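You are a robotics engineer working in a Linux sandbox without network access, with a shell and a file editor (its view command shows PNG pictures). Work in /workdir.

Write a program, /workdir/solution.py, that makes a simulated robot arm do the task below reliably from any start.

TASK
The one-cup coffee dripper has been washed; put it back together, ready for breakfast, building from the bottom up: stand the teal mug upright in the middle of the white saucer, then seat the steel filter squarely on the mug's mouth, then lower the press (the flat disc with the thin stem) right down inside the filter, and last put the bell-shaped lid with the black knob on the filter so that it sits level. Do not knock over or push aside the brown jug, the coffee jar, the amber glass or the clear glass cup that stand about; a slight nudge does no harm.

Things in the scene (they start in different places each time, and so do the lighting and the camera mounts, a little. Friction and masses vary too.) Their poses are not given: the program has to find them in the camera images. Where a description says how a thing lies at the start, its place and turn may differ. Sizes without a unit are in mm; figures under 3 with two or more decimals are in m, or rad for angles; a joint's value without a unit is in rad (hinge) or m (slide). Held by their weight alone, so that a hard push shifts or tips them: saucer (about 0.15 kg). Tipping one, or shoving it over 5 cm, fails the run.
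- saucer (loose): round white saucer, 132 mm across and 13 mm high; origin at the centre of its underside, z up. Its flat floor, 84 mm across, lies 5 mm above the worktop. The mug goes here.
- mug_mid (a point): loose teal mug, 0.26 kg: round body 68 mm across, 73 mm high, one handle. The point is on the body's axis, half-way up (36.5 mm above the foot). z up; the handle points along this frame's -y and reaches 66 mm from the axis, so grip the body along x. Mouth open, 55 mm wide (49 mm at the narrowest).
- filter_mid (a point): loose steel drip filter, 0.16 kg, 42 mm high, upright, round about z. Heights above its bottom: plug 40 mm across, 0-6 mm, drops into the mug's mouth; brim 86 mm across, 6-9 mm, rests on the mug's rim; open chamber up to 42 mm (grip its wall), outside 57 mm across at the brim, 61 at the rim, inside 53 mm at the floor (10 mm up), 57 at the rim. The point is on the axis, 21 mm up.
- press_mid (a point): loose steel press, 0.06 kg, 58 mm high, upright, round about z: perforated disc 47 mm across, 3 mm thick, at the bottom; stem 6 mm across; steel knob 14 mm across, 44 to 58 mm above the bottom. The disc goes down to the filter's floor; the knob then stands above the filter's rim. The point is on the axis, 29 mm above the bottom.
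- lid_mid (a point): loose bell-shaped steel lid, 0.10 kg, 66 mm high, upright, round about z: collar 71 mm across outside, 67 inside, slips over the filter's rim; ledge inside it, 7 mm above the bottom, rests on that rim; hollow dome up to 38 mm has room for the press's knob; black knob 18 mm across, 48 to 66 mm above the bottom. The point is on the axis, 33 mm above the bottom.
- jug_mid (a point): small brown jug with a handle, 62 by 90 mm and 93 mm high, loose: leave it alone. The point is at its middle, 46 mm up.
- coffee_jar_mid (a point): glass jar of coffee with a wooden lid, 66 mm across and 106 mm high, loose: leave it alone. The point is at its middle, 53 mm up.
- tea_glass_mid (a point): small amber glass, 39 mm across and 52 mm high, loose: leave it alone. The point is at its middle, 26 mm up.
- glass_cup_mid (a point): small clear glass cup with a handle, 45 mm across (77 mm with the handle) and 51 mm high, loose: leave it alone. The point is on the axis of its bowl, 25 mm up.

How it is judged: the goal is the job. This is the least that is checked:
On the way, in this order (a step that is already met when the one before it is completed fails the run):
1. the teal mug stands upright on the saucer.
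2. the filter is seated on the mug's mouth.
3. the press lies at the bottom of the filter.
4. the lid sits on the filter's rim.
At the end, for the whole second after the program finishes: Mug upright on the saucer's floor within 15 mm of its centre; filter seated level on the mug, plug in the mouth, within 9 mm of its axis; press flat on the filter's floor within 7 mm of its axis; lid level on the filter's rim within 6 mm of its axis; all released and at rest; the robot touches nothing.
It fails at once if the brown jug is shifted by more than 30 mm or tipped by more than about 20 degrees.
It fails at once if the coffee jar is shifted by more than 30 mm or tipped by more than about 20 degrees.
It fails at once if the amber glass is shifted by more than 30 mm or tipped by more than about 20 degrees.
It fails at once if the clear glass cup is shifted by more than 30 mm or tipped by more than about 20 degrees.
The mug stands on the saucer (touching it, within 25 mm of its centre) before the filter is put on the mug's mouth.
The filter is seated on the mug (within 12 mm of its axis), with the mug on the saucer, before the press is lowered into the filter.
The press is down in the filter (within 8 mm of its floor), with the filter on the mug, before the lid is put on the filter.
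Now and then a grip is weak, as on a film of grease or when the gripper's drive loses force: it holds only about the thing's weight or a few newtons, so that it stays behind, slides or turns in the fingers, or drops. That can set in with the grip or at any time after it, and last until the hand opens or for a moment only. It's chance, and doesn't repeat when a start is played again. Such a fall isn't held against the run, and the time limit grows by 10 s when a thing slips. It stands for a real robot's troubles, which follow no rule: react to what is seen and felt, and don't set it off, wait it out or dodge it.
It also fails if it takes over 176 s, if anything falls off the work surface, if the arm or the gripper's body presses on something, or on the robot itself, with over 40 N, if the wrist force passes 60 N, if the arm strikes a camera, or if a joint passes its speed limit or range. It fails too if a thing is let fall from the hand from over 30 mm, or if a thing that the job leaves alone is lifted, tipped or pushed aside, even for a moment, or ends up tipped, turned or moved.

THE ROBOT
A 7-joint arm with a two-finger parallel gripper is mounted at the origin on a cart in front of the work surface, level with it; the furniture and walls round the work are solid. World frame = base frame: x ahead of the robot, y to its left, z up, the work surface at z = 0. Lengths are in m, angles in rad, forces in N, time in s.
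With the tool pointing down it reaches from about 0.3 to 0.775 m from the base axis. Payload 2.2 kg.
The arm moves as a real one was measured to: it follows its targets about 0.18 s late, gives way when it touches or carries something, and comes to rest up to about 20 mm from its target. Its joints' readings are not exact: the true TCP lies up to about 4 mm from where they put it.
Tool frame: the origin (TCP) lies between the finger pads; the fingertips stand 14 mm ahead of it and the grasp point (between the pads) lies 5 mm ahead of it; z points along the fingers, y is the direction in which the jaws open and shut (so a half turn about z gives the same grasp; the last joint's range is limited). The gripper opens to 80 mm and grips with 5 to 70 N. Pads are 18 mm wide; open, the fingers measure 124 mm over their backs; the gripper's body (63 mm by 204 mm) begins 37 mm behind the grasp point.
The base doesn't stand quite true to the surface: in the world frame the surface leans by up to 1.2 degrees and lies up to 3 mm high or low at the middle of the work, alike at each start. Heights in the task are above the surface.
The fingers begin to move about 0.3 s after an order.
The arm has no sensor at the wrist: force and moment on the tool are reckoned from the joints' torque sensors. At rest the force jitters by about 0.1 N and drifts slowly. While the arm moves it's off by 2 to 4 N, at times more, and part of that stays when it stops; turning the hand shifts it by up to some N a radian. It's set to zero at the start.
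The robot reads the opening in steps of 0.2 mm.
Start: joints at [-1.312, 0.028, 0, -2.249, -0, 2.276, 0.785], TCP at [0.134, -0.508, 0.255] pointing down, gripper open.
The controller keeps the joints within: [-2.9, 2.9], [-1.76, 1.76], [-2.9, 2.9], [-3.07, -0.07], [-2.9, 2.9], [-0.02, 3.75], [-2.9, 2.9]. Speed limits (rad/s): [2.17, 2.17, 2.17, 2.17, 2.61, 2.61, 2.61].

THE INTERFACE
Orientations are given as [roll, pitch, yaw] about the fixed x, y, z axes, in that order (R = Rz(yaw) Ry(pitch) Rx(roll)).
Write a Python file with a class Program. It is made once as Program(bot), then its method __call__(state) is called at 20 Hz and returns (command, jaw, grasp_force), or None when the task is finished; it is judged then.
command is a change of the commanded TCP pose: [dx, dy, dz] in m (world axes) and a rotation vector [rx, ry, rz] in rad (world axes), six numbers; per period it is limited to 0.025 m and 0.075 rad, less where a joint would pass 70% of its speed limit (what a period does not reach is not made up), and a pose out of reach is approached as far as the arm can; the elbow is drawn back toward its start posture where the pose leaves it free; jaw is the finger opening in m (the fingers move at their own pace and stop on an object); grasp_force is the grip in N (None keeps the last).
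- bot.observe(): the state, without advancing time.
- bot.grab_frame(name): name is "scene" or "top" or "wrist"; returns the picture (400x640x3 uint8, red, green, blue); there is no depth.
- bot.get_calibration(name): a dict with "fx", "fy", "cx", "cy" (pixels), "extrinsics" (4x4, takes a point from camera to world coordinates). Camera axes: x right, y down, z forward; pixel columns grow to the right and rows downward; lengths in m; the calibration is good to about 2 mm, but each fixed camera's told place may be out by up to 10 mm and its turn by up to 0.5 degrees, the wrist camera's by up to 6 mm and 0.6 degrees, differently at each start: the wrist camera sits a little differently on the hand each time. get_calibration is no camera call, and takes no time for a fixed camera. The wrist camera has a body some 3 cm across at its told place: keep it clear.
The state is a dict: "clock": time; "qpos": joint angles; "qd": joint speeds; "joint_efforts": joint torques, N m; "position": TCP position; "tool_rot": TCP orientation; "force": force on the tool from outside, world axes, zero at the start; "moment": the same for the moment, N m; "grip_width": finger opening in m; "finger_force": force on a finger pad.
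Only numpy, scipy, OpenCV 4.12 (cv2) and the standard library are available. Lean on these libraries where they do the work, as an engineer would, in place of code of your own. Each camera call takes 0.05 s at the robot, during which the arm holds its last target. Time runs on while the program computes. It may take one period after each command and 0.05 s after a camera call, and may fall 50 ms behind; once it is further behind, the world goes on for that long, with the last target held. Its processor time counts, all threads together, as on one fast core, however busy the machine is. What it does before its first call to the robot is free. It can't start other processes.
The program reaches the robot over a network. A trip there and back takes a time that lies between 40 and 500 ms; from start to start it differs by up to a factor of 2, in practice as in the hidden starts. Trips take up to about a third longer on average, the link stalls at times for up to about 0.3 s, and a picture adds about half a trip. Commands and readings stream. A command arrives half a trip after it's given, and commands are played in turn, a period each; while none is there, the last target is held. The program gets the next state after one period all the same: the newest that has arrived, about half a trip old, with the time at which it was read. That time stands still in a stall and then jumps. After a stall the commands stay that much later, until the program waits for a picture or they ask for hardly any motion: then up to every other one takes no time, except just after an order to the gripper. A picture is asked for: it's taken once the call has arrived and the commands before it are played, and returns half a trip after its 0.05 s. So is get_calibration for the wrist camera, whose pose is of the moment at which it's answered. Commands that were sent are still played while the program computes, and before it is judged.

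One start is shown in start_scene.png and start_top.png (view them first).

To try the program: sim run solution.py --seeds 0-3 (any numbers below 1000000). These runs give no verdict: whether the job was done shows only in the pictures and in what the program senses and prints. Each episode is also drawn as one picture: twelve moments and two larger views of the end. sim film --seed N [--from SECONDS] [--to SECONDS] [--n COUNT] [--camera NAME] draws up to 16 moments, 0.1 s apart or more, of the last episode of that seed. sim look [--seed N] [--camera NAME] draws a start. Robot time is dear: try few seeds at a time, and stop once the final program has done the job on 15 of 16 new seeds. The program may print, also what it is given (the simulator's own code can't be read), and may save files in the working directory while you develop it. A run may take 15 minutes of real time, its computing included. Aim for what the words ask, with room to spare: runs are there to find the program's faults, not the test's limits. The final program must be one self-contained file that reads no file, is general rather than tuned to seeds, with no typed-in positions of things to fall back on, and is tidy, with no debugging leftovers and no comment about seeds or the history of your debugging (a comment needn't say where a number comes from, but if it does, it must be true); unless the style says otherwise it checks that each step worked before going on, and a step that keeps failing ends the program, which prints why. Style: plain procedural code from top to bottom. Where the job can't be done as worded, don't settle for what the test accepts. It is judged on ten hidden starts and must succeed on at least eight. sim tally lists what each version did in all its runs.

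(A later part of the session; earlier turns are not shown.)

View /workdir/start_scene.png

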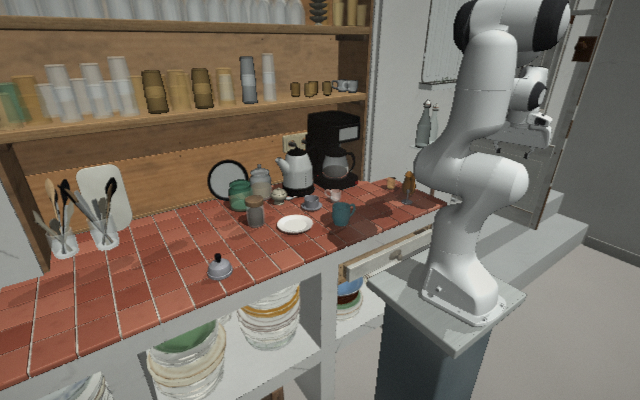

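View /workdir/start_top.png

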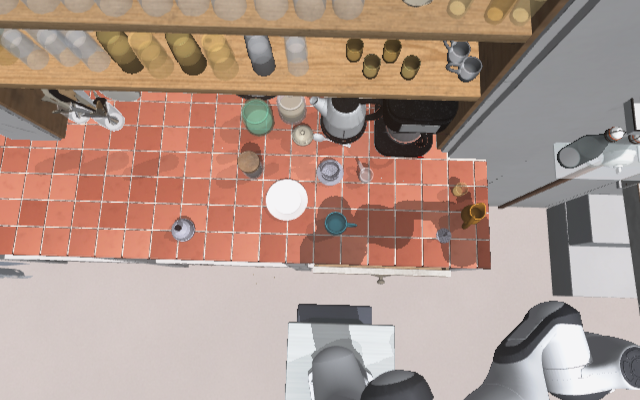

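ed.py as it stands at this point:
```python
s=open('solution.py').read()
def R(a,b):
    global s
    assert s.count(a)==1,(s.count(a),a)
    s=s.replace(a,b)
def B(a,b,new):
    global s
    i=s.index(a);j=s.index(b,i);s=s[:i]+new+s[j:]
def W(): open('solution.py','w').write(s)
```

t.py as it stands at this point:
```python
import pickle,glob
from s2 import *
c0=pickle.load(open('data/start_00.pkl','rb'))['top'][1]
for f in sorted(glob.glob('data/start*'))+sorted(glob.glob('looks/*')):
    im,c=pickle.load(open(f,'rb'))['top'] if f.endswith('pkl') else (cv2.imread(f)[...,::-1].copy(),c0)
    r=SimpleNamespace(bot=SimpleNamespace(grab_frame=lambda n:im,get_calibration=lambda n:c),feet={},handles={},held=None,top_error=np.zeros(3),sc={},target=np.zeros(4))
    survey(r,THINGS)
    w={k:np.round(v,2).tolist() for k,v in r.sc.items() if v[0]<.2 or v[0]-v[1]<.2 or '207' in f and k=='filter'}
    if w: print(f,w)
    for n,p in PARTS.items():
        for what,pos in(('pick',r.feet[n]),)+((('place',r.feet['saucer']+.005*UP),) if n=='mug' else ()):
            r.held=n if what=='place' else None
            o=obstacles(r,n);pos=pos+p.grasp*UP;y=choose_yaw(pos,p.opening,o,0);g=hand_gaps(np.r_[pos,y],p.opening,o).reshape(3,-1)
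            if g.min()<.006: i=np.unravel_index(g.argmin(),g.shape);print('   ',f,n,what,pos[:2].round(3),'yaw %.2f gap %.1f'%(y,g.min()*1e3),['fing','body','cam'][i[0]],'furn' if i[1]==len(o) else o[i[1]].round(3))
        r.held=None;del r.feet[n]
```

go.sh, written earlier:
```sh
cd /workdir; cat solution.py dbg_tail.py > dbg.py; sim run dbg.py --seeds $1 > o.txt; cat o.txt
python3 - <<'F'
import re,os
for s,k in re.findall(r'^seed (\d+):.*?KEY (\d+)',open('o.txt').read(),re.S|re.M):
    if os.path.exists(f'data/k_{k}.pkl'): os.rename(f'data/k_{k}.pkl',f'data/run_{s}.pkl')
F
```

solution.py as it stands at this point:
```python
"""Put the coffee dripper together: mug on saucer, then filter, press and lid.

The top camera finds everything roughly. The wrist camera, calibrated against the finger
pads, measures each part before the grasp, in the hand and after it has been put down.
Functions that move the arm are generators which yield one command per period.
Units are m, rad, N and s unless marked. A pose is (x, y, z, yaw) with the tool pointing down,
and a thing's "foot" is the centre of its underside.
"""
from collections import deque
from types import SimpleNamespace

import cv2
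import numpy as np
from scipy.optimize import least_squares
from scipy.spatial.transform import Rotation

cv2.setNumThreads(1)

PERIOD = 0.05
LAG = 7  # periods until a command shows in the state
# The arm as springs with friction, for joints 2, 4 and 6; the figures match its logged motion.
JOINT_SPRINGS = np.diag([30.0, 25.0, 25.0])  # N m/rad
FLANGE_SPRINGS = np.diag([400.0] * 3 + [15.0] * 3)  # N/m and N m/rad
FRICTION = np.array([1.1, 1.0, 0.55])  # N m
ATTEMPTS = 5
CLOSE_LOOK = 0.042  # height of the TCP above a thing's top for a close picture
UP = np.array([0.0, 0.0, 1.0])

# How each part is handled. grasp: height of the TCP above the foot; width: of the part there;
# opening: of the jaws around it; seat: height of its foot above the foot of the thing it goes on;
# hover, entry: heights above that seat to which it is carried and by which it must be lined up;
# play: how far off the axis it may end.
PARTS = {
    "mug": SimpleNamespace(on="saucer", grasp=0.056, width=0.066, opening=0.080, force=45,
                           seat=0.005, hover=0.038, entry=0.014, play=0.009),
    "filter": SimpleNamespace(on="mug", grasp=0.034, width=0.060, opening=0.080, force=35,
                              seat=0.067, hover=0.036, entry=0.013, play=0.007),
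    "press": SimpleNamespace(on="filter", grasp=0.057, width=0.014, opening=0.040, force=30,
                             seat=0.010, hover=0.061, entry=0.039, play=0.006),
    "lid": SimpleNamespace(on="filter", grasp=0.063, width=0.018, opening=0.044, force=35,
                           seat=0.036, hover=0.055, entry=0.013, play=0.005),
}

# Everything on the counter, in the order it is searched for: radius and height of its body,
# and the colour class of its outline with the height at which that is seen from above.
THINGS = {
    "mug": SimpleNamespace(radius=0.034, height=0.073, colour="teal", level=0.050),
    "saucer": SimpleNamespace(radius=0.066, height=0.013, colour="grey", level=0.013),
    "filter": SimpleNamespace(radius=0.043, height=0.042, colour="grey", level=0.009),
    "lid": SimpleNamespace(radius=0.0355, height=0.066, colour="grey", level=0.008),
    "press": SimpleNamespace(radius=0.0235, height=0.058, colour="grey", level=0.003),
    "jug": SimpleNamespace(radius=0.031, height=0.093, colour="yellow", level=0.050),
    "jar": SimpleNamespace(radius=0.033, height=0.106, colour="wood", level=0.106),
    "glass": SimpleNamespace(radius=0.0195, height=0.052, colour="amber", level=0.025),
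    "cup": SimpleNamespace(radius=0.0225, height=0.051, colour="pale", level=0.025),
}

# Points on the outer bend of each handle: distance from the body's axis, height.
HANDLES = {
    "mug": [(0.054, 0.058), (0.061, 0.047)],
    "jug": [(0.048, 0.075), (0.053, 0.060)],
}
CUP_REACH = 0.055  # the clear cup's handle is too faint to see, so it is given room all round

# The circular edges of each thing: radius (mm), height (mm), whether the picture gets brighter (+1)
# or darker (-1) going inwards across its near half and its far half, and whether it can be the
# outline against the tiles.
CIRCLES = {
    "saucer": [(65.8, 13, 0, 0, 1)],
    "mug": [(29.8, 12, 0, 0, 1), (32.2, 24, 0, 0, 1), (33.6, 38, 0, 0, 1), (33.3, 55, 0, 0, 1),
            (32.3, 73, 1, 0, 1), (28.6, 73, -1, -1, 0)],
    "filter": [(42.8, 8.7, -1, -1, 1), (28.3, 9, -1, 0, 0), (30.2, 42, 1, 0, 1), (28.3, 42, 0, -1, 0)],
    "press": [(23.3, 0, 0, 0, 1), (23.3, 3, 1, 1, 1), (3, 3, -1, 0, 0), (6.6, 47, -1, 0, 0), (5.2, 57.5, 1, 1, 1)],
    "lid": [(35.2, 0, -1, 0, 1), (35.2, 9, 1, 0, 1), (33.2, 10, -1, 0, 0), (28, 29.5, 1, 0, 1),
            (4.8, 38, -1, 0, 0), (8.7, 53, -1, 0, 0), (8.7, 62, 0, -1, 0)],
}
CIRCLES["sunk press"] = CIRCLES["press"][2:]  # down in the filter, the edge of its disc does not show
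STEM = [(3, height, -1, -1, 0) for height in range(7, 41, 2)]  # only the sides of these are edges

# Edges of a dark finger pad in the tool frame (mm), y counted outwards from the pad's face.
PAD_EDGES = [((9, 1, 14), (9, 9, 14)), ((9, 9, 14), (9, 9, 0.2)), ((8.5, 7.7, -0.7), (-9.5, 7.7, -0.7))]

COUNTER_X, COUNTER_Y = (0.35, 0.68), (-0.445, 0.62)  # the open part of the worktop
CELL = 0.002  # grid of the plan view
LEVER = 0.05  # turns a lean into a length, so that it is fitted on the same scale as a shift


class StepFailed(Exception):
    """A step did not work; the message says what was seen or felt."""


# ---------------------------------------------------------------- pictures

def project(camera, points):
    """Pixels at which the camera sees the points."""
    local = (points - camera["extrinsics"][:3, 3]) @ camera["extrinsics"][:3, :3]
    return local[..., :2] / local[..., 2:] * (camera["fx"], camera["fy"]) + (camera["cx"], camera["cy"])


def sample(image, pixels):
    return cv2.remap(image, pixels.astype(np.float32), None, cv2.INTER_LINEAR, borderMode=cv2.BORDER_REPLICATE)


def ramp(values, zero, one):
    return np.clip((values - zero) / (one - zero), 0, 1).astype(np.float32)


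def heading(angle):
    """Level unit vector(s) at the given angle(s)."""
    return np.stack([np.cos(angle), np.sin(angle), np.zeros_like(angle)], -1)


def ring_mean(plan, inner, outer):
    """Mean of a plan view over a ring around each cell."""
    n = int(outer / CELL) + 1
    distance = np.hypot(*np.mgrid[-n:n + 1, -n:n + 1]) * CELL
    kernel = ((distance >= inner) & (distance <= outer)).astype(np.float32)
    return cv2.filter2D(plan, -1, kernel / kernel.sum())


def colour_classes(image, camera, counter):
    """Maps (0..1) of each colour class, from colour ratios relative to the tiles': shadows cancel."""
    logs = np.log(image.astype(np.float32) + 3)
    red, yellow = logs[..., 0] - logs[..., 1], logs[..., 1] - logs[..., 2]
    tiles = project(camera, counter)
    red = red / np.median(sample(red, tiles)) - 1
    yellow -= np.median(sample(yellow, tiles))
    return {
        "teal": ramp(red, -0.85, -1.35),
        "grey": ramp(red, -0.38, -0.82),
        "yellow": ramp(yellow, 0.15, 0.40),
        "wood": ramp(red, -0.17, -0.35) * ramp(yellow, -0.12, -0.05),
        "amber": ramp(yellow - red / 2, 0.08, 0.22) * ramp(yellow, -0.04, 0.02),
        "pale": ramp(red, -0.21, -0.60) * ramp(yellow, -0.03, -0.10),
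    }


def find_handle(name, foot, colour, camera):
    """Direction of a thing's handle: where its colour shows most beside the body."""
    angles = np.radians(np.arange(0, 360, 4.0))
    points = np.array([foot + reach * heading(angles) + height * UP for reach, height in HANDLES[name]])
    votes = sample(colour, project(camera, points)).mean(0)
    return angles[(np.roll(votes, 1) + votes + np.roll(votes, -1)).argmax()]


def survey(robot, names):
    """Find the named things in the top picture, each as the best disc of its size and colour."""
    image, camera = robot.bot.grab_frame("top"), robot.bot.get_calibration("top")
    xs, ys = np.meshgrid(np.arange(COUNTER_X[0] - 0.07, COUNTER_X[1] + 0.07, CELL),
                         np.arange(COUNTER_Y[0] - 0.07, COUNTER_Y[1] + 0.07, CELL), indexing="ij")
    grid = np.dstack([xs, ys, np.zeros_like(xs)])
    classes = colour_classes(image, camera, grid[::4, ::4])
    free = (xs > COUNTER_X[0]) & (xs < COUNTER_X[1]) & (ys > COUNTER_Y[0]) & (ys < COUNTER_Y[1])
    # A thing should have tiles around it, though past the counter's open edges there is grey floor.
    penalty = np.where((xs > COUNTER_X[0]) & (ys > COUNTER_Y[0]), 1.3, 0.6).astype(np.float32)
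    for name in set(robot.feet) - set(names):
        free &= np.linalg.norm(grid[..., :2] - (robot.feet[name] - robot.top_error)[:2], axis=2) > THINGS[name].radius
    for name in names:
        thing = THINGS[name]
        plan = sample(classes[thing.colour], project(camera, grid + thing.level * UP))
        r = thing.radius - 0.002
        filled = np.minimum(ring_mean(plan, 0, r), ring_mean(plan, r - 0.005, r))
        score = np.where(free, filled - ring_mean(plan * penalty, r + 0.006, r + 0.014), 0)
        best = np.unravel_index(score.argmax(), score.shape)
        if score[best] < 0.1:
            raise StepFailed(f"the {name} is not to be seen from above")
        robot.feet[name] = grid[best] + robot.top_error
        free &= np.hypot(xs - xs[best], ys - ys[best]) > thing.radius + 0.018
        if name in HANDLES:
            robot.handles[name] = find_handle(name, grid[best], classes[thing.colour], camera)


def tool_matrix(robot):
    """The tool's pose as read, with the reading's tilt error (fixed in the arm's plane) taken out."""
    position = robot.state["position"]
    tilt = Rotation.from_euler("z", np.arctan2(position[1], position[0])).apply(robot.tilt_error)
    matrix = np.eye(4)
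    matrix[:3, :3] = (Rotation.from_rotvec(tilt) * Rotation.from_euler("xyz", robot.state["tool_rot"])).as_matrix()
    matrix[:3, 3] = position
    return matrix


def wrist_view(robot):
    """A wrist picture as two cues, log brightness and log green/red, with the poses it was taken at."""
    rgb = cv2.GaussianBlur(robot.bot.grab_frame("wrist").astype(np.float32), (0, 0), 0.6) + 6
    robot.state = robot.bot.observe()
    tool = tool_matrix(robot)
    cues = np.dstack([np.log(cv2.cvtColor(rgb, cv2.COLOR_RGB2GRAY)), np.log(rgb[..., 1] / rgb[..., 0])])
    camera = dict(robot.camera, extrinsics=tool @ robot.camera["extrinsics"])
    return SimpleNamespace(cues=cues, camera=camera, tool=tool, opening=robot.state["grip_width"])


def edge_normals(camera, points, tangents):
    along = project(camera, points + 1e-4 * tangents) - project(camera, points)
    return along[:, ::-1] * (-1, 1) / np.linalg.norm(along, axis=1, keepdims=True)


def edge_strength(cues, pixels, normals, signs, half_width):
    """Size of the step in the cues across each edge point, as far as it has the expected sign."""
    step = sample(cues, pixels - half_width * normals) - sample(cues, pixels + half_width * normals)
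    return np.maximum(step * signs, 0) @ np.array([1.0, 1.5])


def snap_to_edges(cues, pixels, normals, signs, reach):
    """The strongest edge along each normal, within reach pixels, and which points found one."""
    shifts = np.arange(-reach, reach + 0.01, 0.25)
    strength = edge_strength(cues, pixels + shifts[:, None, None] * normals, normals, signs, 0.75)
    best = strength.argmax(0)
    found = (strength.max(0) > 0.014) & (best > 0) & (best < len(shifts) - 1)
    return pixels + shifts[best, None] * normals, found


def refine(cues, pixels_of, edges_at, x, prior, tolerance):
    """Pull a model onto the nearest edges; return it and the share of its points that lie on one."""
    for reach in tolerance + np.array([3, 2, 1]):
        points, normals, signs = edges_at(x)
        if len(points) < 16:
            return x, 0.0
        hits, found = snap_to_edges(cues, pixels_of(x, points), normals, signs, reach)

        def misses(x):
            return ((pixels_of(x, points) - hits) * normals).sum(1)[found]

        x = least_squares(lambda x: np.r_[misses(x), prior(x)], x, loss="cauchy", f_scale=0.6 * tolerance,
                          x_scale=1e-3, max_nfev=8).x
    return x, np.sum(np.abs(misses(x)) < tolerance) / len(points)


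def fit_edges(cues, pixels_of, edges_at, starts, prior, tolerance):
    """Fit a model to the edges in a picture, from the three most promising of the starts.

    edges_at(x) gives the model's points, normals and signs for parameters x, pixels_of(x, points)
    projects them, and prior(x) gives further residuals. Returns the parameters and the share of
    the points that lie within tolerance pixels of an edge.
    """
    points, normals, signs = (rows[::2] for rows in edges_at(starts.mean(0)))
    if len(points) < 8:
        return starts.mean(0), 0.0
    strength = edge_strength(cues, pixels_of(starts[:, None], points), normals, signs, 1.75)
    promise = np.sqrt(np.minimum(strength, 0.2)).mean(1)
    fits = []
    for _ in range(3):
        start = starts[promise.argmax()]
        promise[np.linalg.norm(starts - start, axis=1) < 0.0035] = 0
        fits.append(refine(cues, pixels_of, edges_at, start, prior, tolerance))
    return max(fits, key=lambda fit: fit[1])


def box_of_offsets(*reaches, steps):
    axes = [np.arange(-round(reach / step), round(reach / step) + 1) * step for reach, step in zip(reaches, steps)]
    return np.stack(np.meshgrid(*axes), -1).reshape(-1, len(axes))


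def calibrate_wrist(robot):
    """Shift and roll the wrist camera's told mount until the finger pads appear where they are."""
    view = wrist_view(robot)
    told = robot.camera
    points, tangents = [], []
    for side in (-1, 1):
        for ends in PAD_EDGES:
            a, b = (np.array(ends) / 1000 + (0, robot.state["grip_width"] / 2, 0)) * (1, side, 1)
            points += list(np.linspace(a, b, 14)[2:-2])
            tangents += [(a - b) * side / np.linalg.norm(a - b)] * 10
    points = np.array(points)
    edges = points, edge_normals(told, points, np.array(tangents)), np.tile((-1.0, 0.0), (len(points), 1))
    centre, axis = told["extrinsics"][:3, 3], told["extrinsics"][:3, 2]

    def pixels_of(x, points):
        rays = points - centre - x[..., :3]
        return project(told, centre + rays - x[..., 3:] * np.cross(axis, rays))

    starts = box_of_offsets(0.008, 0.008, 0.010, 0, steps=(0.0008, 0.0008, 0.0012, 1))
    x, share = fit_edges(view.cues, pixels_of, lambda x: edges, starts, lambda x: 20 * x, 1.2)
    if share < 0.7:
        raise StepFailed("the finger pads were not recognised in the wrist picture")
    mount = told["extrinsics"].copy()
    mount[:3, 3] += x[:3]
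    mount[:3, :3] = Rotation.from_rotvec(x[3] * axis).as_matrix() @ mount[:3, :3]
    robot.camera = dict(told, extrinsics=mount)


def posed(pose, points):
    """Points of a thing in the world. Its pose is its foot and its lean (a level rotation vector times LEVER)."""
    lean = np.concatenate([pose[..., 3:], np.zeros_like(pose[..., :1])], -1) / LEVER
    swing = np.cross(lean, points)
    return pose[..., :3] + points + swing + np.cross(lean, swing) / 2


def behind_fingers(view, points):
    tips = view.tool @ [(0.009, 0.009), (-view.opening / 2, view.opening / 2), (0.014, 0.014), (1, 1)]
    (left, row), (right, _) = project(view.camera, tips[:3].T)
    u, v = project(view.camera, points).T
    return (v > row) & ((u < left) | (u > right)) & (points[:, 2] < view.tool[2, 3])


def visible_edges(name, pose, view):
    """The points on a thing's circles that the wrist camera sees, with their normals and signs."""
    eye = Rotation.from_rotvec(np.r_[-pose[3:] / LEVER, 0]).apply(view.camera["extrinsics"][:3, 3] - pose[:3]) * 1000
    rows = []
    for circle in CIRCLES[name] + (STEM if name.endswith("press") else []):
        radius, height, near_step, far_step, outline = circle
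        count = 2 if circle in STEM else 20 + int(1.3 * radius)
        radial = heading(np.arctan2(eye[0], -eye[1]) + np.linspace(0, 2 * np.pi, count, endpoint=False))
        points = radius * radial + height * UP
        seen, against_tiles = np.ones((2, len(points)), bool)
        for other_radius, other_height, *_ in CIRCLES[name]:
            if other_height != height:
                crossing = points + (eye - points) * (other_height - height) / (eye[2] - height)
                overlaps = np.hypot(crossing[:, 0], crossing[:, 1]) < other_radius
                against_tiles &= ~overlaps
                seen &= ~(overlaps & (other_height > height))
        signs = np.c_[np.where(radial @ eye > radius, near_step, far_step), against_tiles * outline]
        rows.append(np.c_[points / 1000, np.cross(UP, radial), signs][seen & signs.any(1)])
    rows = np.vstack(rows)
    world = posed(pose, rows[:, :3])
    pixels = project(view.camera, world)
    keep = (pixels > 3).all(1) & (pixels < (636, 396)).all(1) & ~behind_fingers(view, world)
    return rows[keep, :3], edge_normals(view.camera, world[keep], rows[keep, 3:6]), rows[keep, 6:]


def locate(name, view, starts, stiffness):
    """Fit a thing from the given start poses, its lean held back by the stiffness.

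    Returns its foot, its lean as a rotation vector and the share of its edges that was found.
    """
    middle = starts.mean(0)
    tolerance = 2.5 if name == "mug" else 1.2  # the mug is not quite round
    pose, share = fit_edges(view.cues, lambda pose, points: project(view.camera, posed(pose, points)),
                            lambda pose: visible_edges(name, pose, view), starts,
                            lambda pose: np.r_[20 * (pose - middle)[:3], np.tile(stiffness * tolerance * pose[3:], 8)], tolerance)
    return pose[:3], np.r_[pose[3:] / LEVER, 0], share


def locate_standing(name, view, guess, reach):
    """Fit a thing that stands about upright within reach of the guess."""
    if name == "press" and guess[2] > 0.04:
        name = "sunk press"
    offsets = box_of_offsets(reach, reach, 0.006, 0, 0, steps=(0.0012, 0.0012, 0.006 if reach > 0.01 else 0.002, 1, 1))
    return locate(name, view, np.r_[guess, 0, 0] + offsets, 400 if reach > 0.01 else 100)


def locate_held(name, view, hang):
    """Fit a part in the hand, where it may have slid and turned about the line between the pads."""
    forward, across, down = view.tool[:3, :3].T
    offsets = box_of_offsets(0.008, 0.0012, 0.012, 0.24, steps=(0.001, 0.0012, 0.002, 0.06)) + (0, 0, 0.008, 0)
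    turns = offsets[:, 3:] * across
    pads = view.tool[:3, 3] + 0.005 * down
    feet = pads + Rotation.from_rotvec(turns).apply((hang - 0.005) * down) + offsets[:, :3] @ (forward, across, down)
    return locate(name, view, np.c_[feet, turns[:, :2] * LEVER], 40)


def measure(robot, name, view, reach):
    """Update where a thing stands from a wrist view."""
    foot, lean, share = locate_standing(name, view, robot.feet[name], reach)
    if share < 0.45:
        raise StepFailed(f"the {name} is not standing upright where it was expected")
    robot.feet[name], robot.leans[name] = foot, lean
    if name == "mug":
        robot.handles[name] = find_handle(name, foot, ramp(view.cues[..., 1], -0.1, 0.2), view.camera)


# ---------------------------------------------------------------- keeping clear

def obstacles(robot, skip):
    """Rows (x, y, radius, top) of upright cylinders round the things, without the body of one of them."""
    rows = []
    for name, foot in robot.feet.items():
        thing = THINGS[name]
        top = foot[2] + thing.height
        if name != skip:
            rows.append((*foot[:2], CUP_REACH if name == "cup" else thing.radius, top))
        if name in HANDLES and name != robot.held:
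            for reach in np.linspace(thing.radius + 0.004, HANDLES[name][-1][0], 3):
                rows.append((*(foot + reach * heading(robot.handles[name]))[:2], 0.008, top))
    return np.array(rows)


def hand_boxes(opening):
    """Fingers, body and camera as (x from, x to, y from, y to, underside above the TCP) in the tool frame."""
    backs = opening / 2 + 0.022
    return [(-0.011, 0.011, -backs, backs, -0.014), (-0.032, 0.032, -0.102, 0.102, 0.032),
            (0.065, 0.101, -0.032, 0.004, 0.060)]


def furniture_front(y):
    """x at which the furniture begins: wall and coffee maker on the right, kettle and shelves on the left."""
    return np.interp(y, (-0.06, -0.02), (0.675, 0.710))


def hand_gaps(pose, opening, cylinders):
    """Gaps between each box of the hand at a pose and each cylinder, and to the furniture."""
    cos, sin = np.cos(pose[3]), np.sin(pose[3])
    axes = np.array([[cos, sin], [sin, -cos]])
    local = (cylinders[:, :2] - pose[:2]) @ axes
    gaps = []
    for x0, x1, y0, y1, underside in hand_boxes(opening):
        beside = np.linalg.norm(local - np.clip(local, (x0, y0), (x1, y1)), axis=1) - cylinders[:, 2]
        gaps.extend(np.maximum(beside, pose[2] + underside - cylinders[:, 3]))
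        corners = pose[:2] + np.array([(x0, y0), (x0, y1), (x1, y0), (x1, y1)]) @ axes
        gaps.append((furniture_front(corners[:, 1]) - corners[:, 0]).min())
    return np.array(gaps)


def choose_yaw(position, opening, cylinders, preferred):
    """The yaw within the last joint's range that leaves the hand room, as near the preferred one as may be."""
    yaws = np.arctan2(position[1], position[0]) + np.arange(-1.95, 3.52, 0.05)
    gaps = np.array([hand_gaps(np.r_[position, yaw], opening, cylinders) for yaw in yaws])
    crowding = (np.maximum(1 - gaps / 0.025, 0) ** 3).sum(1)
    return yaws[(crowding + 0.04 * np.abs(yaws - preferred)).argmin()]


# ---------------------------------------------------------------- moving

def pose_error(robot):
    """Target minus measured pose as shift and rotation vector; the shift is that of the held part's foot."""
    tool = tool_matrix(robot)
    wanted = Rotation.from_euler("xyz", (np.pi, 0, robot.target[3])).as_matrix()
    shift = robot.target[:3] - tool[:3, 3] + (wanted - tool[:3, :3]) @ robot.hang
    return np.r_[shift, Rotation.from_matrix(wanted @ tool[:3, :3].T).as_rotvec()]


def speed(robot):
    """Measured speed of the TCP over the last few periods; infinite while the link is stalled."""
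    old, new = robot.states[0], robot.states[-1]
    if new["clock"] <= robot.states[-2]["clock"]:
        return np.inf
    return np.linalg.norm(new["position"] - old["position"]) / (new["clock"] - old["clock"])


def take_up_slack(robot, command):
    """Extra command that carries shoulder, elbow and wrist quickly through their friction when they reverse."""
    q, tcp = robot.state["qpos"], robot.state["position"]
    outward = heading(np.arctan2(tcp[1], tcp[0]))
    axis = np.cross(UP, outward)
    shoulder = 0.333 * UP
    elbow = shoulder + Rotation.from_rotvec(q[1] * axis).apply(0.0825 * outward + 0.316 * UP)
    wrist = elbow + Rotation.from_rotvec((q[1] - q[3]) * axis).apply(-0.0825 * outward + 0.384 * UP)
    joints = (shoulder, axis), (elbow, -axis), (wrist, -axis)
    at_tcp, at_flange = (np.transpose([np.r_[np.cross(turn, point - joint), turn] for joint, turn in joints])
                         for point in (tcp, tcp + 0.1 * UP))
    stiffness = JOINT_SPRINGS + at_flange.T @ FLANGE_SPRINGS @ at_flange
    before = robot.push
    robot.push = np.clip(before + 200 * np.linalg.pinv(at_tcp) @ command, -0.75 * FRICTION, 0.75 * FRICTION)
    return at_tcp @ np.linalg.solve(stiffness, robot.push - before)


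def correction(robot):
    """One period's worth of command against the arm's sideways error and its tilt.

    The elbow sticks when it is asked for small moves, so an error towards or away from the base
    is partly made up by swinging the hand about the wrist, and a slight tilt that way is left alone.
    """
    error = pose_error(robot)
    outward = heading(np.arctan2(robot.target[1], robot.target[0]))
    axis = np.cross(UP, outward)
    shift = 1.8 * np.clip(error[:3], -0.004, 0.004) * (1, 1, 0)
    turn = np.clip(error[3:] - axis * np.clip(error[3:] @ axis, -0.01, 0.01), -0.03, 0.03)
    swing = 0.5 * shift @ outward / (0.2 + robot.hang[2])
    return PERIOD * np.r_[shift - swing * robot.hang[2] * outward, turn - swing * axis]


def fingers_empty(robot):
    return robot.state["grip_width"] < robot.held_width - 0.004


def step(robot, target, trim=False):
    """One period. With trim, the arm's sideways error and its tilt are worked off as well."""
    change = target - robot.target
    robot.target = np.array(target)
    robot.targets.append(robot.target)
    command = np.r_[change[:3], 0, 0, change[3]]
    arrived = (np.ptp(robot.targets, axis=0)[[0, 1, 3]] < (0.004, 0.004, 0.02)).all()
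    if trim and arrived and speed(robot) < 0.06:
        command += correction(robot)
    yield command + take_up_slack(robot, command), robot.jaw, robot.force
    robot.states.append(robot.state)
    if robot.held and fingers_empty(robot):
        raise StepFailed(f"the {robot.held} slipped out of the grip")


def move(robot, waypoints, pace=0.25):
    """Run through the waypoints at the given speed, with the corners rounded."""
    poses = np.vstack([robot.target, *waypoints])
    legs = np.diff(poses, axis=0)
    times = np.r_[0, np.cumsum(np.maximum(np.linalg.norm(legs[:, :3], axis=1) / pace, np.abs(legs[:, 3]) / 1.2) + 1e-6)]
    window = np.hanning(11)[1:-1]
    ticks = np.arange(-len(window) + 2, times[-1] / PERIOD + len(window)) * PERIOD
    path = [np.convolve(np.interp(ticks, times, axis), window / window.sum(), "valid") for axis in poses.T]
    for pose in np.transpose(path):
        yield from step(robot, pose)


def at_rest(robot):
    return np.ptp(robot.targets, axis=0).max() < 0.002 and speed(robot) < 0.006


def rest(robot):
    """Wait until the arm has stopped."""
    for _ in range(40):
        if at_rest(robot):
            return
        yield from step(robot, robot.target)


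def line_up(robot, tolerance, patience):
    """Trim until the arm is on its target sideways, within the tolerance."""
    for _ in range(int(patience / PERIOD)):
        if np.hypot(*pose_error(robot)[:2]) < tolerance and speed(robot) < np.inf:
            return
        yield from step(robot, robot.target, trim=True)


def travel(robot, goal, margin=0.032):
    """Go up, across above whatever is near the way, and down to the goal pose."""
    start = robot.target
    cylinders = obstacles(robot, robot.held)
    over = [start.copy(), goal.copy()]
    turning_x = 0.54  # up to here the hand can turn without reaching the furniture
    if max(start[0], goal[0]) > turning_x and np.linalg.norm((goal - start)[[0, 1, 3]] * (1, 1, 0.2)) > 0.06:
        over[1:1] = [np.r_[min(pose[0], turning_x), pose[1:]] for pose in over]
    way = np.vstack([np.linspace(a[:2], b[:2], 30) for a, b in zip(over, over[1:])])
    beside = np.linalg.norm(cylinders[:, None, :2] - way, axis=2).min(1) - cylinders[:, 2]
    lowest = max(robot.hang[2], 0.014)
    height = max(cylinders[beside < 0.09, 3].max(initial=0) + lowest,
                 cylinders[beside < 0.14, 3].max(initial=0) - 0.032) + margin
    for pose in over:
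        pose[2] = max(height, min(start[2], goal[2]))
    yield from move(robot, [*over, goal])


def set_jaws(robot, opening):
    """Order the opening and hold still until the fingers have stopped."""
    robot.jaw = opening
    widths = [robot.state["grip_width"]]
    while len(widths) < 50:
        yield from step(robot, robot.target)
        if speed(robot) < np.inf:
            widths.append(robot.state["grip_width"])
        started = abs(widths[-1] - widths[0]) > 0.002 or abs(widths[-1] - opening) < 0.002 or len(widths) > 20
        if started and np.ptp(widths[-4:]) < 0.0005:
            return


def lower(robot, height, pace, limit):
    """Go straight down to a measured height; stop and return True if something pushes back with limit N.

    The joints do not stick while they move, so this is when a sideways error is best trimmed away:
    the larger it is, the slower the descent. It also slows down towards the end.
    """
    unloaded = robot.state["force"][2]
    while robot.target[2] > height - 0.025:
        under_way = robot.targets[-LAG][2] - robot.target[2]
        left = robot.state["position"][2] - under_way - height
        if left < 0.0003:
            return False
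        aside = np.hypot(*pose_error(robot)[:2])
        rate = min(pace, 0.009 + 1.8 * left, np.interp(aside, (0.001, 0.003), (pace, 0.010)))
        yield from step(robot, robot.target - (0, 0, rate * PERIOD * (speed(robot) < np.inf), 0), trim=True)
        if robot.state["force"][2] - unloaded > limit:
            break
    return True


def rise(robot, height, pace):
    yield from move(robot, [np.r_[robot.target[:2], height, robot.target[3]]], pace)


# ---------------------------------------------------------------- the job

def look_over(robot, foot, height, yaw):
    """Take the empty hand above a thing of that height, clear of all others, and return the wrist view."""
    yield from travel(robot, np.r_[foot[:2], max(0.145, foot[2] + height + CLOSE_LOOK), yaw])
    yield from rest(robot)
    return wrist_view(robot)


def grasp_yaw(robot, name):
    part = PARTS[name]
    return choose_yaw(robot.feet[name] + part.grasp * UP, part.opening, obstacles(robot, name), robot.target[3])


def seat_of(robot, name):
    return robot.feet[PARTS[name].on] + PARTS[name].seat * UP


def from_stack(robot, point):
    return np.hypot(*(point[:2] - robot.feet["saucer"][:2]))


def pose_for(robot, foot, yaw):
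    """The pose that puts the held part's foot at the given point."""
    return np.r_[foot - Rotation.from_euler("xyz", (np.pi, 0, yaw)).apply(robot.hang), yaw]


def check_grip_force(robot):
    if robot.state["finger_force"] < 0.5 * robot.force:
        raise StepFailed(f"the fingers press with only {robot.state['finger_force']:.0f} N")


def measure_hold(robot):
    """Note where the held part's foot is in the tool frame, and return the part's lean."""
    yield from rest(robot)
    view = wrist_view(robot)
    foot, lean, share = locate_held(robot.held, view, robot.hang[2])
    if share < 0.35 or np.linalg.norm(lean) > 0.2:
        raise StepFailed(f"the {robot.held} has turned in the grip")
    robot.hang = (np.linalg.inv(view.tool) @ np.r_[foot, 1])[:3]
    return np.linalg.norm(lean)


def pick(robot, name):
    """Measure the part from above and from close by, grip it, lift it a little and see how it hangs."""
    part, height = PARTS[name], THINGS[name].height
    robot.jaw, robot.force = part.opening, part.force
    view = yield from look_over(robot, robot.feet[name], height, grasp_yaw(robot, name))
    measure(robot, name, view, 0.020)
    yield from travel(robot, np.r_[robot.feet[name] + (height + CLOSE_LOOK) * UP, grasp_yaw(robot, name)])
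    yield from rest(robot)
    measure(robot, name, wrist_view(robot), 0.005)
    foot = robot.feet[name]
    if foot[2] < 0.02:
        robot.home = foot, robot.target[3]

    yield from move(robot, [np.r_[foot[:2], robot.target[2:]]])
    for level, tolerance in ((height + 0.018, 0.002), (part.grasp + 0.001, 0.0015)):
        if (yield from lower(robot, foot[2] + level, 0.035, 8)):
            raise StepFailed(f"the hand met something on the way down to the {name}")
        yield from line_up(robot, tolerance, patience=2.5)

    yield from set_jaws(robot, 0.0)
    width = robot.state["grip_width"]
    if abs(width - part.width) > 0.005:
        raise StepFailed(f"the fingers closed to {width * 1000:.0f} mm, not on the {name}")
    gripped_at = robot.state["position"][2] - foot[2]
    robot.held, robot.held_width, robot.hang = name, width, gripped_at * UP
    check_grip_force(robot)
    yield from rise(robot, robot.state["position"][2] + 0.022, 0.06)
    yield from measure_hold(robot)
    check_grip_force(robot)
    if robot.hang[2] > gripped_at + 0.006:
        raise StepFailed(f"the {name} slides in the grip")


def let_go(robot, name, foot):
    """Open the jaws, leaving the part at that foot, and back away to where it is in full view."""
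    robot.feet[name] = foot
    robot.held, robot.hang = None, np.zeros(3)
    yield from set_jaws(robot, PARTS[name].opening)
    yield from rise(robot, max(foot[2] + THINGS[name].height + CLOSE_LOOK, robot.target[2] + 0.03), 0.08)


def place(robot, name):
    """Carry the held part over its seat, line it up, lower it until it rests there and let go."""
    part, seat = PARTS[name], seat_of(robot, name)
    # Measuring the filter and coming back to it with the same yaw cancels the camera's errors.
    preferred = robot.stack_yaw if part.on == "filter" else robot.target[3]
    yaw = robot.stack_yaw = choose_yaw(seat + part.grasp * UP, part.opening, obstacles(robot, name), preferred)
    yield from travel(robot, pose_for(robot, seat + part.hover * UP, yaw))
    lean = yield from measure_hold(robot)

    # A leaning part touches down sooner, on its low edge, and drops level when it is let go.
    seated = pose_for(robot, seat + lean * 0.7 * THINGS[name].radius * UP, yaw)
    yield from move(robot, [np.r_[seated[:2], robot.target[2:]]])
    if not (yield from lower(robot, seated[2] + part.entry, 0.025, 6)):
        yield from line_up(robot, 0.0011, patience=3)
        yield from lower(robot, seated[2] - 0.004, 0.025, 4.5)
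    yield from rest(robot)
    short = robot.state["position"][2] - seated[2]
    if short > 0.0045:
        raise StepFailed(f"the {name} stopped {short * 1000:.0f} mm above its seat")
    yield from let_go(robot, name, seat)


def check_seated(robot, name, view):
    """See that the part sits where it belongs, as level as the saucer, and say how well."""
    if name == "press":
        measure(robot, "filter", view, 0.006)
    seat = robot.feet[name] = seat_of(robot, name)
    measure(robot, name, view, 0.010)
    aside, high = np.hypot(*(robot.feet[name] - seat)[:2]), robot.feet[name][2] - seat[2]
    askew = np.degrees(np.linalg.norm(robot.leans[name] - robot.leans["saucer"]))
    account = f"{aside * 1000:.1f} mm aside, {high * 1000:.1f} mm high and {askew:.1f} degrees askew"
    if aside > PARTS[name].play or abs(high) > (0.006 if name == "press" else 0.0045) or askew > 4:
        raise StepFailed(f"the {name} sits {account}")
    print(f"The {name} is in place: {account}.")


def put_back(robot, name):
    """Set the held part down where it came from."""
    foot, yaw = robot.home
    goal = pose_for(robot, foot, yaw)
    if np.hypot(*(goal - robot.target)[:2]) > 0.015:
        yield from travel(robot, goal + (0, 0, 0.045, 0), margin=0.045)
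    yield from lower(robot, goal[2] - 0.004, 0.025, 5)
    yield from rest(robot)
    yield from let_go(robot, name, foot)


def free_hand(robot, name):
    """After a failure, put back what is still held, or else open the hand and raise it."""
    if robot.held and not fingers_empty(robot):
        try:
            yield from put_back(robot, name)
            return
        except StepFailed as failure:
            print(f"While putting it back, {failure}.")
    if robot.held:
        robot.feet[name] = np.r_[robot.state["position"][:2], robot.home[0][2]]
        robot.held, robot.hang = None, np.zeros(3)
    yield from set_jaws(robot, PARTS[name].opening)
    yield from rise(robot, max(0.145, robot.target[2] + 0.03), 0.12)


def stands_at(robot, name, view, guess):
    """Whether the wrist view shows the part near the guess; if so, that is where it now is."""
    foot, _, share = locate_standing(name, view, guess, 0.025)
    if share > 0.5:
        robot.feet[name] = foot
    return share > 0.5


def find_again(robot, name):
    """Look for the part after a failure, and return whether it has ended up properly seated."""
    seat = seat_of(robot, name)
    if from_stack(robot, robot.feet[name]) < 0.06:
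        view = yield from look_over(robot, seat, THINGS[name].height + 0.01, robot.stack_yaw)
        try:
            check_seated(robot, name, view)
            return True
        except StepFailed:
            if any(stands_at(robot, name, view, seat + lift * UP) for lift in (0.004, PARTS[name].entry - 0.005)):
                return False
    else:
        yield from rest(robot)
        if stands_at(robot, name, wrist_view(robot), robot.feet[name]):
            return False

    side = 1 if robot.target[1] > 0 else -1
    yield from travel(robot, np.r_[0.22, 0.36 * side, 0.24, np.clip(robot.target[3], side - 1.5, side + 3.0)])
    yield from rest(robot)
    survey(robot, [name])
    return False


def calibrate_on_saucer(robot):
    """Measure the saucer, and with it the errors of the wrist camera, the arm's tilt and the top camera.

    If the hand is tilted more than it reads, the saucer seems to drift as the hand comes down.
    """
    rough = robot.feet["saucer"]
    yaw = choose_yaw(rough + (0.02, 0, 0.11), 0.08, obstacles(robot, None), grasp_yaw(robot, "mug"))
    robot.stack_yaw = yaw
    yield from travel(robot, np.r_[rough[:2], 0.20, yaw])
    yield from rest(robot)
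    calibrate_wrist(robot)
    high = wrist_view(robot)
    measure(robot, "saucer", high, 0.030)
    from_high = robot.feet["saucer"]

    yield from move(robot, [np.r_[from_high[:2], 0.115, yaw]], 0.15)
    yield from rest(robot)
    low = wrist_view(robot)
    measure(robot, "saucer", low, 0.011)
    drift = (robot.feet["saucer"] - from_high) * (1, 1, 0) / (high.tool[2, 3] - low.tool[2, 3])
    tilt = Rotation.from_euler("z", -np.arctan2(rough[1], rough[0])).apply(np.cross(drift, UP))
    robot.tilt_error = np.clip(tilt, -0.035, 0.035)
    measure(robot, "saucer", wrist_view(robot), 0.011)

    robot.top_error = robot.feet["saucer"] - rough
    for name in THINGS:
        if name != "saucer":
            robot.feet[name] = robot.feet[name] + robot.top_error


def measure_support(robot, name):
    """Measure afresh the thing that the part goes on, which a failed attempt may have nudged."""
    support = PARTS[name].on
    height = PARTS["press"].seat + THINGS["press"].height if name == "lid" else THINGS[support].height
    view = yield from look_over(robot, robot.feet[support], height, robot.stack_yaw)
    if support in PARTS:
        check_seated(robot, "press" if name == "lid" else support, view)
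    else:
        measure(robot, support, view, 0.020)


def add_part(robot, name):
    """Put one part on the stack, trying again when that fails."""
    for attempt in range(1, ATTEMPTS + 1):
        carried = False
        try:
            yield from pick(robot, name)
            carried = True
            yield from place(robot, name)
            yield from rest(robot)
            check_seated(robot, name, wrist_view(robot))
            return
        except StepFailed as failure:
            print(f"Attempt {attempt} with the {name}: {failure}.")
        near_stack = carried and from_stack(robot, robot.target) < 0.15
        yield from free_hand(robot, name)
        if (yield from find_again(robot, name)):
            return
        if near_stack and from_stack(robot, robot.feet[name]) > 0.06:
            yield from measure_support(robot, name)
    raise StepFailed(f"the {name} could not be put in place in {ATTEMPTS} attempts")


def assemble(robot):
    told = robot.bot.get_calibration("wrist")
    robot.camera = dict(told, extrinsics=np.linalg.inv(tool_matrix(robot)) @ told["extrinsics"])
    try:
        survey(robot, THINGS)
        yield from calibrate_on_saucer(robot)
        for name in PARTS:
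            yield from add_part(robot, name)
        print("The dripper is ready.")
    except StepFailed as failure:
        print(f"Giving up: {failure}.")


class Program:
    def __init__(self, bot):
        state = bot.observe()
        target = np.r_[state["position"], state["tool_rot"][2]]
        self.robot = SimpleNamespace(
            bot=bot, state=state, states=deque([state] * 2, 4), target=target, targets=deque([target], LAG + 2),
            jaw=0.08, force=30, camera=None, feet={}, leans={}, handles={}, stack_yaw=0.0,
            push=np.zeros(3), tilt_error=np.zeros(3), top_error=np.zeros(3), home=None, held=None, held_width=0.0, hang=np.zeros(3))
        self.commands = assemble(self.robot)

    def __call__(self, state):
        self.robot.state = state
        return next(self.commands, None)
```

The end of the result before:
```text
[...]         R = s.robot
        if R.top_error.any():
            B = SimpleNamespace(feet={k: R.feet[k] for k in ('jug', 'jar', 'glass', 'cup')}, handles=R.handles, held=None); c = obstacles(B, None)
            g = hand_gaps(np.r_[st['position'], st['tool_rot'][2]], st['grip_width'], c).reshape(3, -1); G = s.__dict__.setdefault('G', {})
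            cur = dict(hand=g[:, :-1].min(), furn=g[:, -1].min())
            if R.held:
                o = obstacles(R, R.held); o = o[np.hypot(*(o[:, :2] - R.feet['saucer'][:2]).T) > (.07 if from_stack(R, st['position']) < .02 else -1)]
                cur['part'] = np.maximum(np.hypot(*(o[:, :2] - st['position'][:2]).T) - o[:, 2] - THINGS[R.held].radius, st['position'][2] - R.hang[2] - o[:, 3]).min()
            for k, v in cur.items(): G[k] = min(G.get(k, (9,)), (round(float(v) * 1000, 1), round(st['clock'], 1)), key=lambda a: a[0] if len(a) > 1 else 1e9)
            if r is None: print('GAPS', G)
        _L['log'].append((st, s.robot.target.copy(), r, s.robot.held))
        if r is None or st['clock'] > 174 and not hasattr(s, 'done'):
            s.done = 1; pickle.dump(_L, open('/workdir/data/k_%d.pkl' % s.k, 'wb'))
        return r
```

```bash
cd /workdir && sed -n 818,850p solution.py; diff solution.py s2.py
python3 - <<'F'
from ed import *
R('''    # A thing should have tiles around it, though past the counter's open edges there is grey floor.
    penalty = np.where((xs > COUNTER_X[0]) & (ys > COUNTER_Y[0]), 1.3, 0.6).astype(np.float32)
''','''    over_floor = (xs < COUNTER_X[0]) | (ys < COUNTER_Y[0])
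''')
R('''        score = np.where(free, filled - ring_mean''','''        # A thing should have tiles around it, but a grey one near the counter's edge borders on grey floor.
        penalty = np.where(over_floor & (thing.colour == "grey"), 0.6, 1.3).astype(np.float32)
        score = np.where(free, filled - ring_mean''')
W()
s=open('solution.py').read()
s=s.replace("        if score[best] < 0.1:","        robot.sc[name]=(score[best],np.where(np.hypot(xs-xs[best],ys-ys[best])>.04,score,0).max())\n        if score[best] < 0.1:")
open('s2.py','w').write(s)
F
python3 t.py
```

```text
        print(f"Giving up: {failure}.")


class Program:
    def __init__(self, bot):
        state = bot.observe()
        target = np.r_[state["position"], state["tool_rot"][2]]
        self.robot = SimpleNamespace(
            bot=bot, state=state, states=deque([state] * 2, 4), target=target, targets=deque([target], LAG + 2),
            jaw=0.08, force=30, camera=None, feet={}, leans={}, handles={}, stack_yaw=0.0,
            push=np.zeros(3), tilt_error=np.zeros(3), top_error=np.zeros(3), home=None, held=None, held_width=0.0, hang=np.zeros(3))
        self.commands = assemble(self.robot)

    def __call__(self, state):
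        self.robot.state = state
        return next(self.commands, None)
167c167
<         robot.feet[name] = grid[best] + robot.top_error
---
>         robot.feet[name] = grid[best] + robot.top_error; robot.sc[name]=(score[best], score[np.hypot(xs - xs[best], ys - ys[best]) > thing.radius + 0.02].max())
    data/start_12.pkl press pick [ 0.586 -0.151] yaw 0.65 gap 1.9 body furn
data/start_15.pkl {'glass': [0.5400000214576721, 0.4000000059604645], 'cup': [0.3499999940395355, 0.1599999964237213]}
    data/start_20.pkl lid pick [0.63  0.111] yaw 2.77 gap 3.9 fing [0.6   0.203 0.055 0.051]
data/start_207.pkl {'filter': [0.6399999856948853, 0.36000001430511475]}
    looks/201.png mug pick [ 0.56  -0.043] yaw 0.87 gap 3.4 fing [ 0.569 -0.08   0.008  0.073]
    looks/205.png press pick [ 0.634 -0.261] yaw 3.11 gap 5.7 body furn
looks/207.png {'filter': [0.36000001430511475, 0.3400000035762787]}
    looks/210.png lid pick [ 0.638 -0.161] yaw 3.15 gap 3.9 body furn
    looks/213.png lid pick [0.638 0.155] yaw 2.69 gap -1.4 body furn
looks/214.png {'jug': [0.23000000417232513, 0.17000000178813934]}
    looks/215.png lid pick [0.616 0.047] yaw 2.48 gap 5.9 body furn
    looks/216.png press pick [ 0.654 -0.245] yaw 3.14 gap -11.0 body furn
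    looks/246.png press pick [0.656 0.093] yaw 3.09 gap -1.9 fing [ 0.636 -0.001  0.055  0.051]
    looks/250.png filter pick [ 0.636 -0.211] yaw 3.13 gap -19.0 body [ 0.636 -0.327  0.033  0.106]
    looks/251.png press pick [ 0.584 -0.091] yaw 0.55 gap 3.7 fing [ 0.634 -0.039  0.055  0.051]
    looks/251.png lid pick [0.656 0.317] yaw 3.15 gap -11.0 body [0.644 0.207 0.033 0.106]
    looks/253.png mug pick [0.622 0.043] yaw 2.42 gap -3.5 body furn
looks/255.png {'glass': [0.6100000143051147, 0.41999998688697815]}
    looks/258.png filter pick [ 0.598 -0.259] yaw 0.69 gap -12.7 body furn
```

View /workdir/looks/214.png

```bash
cd /workdir && bash go.sh 250,258 2>&1 | cut -c1-170
```

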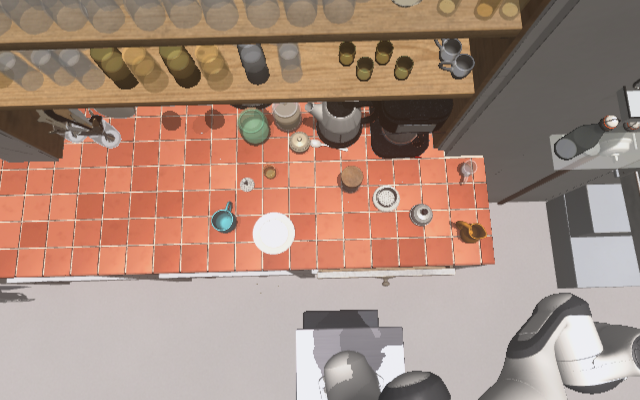

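```text
seed 250: ran (102.18 s, 3.6 s of it while the program computed)
  peaks (forces smoothed over 0.04 s; joint_speed as a share of its limit): {'wrist_N': 16.33, 'joint_speed': 0.54}
  printed:
    KEY 4149523244
    0.0    yaw -1.52 gap 11.7
    5.0    cal [-1.  -1.   6.5]
    5.3    fit saucer [451.4  21.1  -5. ] d [ 1.4 -9.9 -5. ] lean [-0.3  0. ] 0.97
    7.0    fit saucer [451.7  24.5  -5.5] d [ 0.4  3.4 -0.5] lean [-0.2  0.1] 0.96
    7.2    fit saucer [452.4  28.5  -4.9] d [0.7 4.  0.5] lean [ 1.7 -0.1] 0.98
    9.5    fit mug [467.7 211.5  -4. ] d [-2.8 -1.   1. ] lean [2.3 0. ] 0.95
    10.9    fit mug [467.9 211.7  -4.4] d [ 0.2  0.2 -0.4] lean [ 2.6 -0.4] 0.92
    15.0    WEAK 13.205871612452285 0.06537599999999999
    16.3    fit mug [472.1 210.9  -5. ] hang [ 2.1 -0.2 75.2] lean [2.4 0.3] 0.98
    16.3 Attempt 1 with the mug: the fingers press with only 12 N.
    17.7    tilt [ 2.  -0.4  0. ]
    17.7    letgo mug [ 17.3 181.1  -7.7] err [-1.4  0.1 -1.2]
    20.3    fit mug [470.8 210.4  -4.2] d [ 2.8 -1.3  0.2] lean [ 2.6 -0.2] 0.92
    21.7    fit mug [471.  209.7  -3.4] d [ 0.3 -0.7  0.8] lean [ 1.9 -0.2] 0.97
    23.1    fit mug [471.1 210.6  -4.2] d [ 0.   0.9 -0.9] lean [ 2.8 -0.4] 0.93
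    27.4    WEAK 30.743129781352536 0.064922
    28.5    fit mug [472.6 210.5   4.5] hang [ 1.   0.3 61.3] lean [2. 1.] 0.94
    31.6    fit mug [447.2  31.9  27.7] hang [ 0.8  0.5 60.9] lean [2.4 1.3] 0.92
    35.2    tilt [ 2.  -0.4  0. ]
    35.2    letgo mug [ 0.8 -0.5 -0.6] err [-0.8  0.5  0.4]
    37.9    fit mug [454.9  29.1  -0.6] d [ 2.4  0.6 -0.7] lean [ 2.9 -0.6] 0.90
    37.9 The mug is in place: 2.5 mm aside, -0.7 mm high and 1.3 degrees askew.
    37.9    yaw 2.59 gap -9.9
    43.2    fit filter [ 604.8 -228.2   -6.2] d [ 0.3 -2.7 -1.3] lean [ 1.2 -1. ] 0.86
    43.2    yaw 2.59 gap -10.5
    45.3    fit filter [ 604.  -227.9   -5.9] d [-0.7  0.3  0.4] lean [ 1.6 -1. ] 0.84
    51.2    fit filter [ 606.4 -228.    10.8] hang [-0.1  0.9 31.4] lean [ 1.5 -1.4] 0.95
    54.5    fit filter [453.4  28.4  96.4] hang [-0.3  0.9 31.9] lean [1.4 0.5] 0.78
    57.4    letgo filter [ 0.8 -0.2  0.5] err [-0.8  0.2 -1. ]
    60.0    fit filter [456.5  30.4  66.2] d [ 1.6  1.3 -0.1] lean [ 2.5 -0.8] 0.83
    60.0 The filter is in place: 2.1 mm aside, -0.1 mm high and 1.1 degrees askew.
    63.0    fit press [480.2 384.9  -1. ] d [-2.2  0.5  3.9] lean [ 1.6 -0.5] 0.85
    64.7    fit press [479.8 383.8  -1.7] d [-0.4 -1.1 -0.7] lean [ 1.8 -0.4] 0.87
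    69.8    fit press [481.3 385.3  16.9] hang [-0.   0.9 58.5] lean [2.1 0.1] 0.86
    69.8    yaw 2.02 gap 11.0
    73.3    fit press [457.   32.7 133.9] hang [-0.3  0.9 59.1] lean [2.8 0.1] 0.77
    77.3    letgo press [ 0.9 -0.1 -0.4] err [-0.9  0.1 -2. ]
    79.8    fit filter [456.8  30.6  65.9] d [ 0.3  0.2 -0.3] lean [ 2.5 -0.8] 0.80
    79.8    fit sunk press [458.2  30.8  75.5] d [ 1.4  0.2 -0.5] lean [ 2.5 -0.6] 0.84
    79.8 The press is in place: 1.4 mm aside, -0.5 mm high and 1.0 degrees askew.
    82.7    fit lid [ 432.5 -294.1   -5.2] d [ 2.1 -0.6 -0.2] lean [ 0.5 -2. ] 0.97
    84.3    fit lid [ 431.9 -294.2   -5.6] d [-0.6 -0.1 -0.5] lean [ 1.  -1.9] 0.92
    90.1    fit lid [ 435.7 -294.4   14.4] hang [ 1.   1.5 62.2] lean [ 1.3 -1.7] 0.87
    93.4    fit lid [456.3  27.1 156.1] hang [ 0.7  1.4 62.4] lean [1.  0.3] 0.84
    97.6    letgo lid [ 1.5 -0.3  0.8] err [-1.5  0.3 -7.6]
    100.6    fit lid [458.6  31.1 102.8] d [1.7 0.5 0.9] lean [ 2.  -0.9] 0.90
    100.6 The lid is in place: 1.8 mm aside, 0.9 mm high and 0.8 degrees askew.
    100.6 The dripper is ready.
    100.6 GAPS {'hand': (-8.8, 50.9), 'furn': (-15.4, 52.1), 'part': (28.4, 72.3)}
seed 258: ran (86.84 s, 4.01 s of it while the program computed)
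  peaks (forces smoothed over 0.04 s; joint_speed as a share of its limit): {'wrist_N': 4.98, 'joint_speed': 0.4}
  printed:
    KEY 1987673944
    5.8    cal [ 0.1 -2.3  3.4]
    6.1    fit saucer [547.3 205.3  -1.9] d [ 5.3 -1.7 -1.9] lean [ 0.1 -0.4] 0.97
    7.9    fit saucer [546.  206.9  -2.9] d [-1.3  1.6 -1. ] lean [ 0.  -0.5] 0.98
    8.2    fit saucer [544.2 209.2  -2.6] d [-1.8  2.3  0.3] lean [1.  0.3] 0.98
    11.7    fit mug [ 398.4 -294.3   -7.5] d [-5.8  0.5 -4.9] lean [0.9 1. ] 0.94
    13.1    fit mug [ 399.  -293.7   -8.2] d [ 0.6  0.6 -0.7] lean [1.8 0.8] 0.84
    17.9    fit mug [ 401.  -293.3    4.5] hang [ 1.6 -1.  57.4] lean [2.1 0. ] 0.81
    22.1    fit mug [538.2 201.7  26.5] hang [ 1.3 -1.  57.4] lean [1.5 2. ] 0.81
    25.3    tilt [1.3 0.5 0. ]
    25.3    letgo mug [ 1.   0.4 -2. ] err [-1.  -0.4  7.6]
    28.1    fit mug [543.9 210.    1. ] d [-0.3  0.8 -1.4] lean [1.4 1.6] 0.87
    28.1 The mug is in place: 0.9 mm aside, -1.4 mm high and 1.3 degrees askew.
    28.1    yaw 0.71 gap -1.7
    31.6    fit filter [ 580.9 -280.5   -5.3] d [-5.3 -1.7 -2.7] lean [0.5 0.1] 0.96
    31.6    yaw 0.80 gap -1.4
    33.4    fit filter [ 581.6 -280.7   -5.8] d [ 0.7 -0.2 -0.5] lean [0.9 0. ] 0.93
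    38.9    fit filter [ 584.3 -281.7   10.8] hang [ 0.5 -0.2 35.1] lean [ 0.7 -0.1] 0.95
    43.1    fit filter [543.1 205.8  97.2] hang [ 0.4 -0.3 35.2] lean [1. 2.] 0.79
    46.4    letgo filter [0.5 0.2 0.5] err [-0.5 -0.2 -0.9]
    48.9    fit filter [543.4 210.1  68.4] d [-0.5  0.1  0.5] lean [0.9 0.9] 0.82
    48.9 The filter is in place: 0.5 mm aside, 0.5 mm high and 0.7 degrees askew.
    51.0    fit press [453.3 377.1  -0.1] d [ 1.1 -0.1  2.4] lean [0.5 0.4] 0.88
    52.9    fit press [453.1 377.3  -1.1] d [-0.2  0.1 -1. ] lean [0.7 0.5] 0.88
    57.4    fit press [455.  379.2  17.4] hang [-0.1 -0.7 59.4] lean [0.6 0.4] 0.83
    57.4    yaw 0.22 gap 11.0
    60.2    fit press [543.8 210.1 137.8] hang [-0.  -0.8 59.4] lean [-0.1 -0. ] 0.71
    64.4    letgo press [ 1.   0.5 -0.1] err [-1.  -0.5 -6.2]
    66.9    fit filter [543.  209.9  68.3] d [-0.3 -0.2 -0.1] lean [0.6 1.1] 0.91
    66.9    fit sunk press [542.9 207.6  75.5] d [-0.1 -2.4 -2.8] lean [-1.2 -0.1] 0.56
    66.9 The press is in place: 2.4 mm aside, -2.8 mm high and 2.2 degrees askew.
    69.4    fit lid [489.6  90.3  -1.1] d [-0.5  1.1  1.4] lean [1.6 0.4] 0.89
    70.9    fit lid [489.4  90.7  -1.7] d [-0.3  0.3 -0.6] lean [1.8 0.6] 0.92
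    75.8    fit lid [492.9  92.3  18.2] hang [ 0.4 -0.9 64.7] lean [2.2 0.2] 0.88
    78.9    fit lid [547.1 213.4 155.9] hang [ 0.3 -1.1 65. ] lean [2.3 1. ] 0.86
    82.9    letgo lid [0.6 0.2 0.8] err [-0.6 -0.2 -1.8]
    85.4    fit lid [543.3 209.8 105.4] d [ 0.3 -0.1  1.1] lean [0.4 1.8] 0.81
    85.4 The lid is in place: 0.3 mm aside, 1.1 mm high and 1.6 degrees askew.
    85.4 The dripper is ready.
    85.4 GAPS {'hand': (3.9, 35.2), 'furn': (-9.4, 39.8), 'part': (17.0, 39.9)}
seed 250 drawn, picture: /workdir/pics/film_49_250.png
seed 258 drawn, picture: /workdir/pics/film_49_258.png
2 run
```

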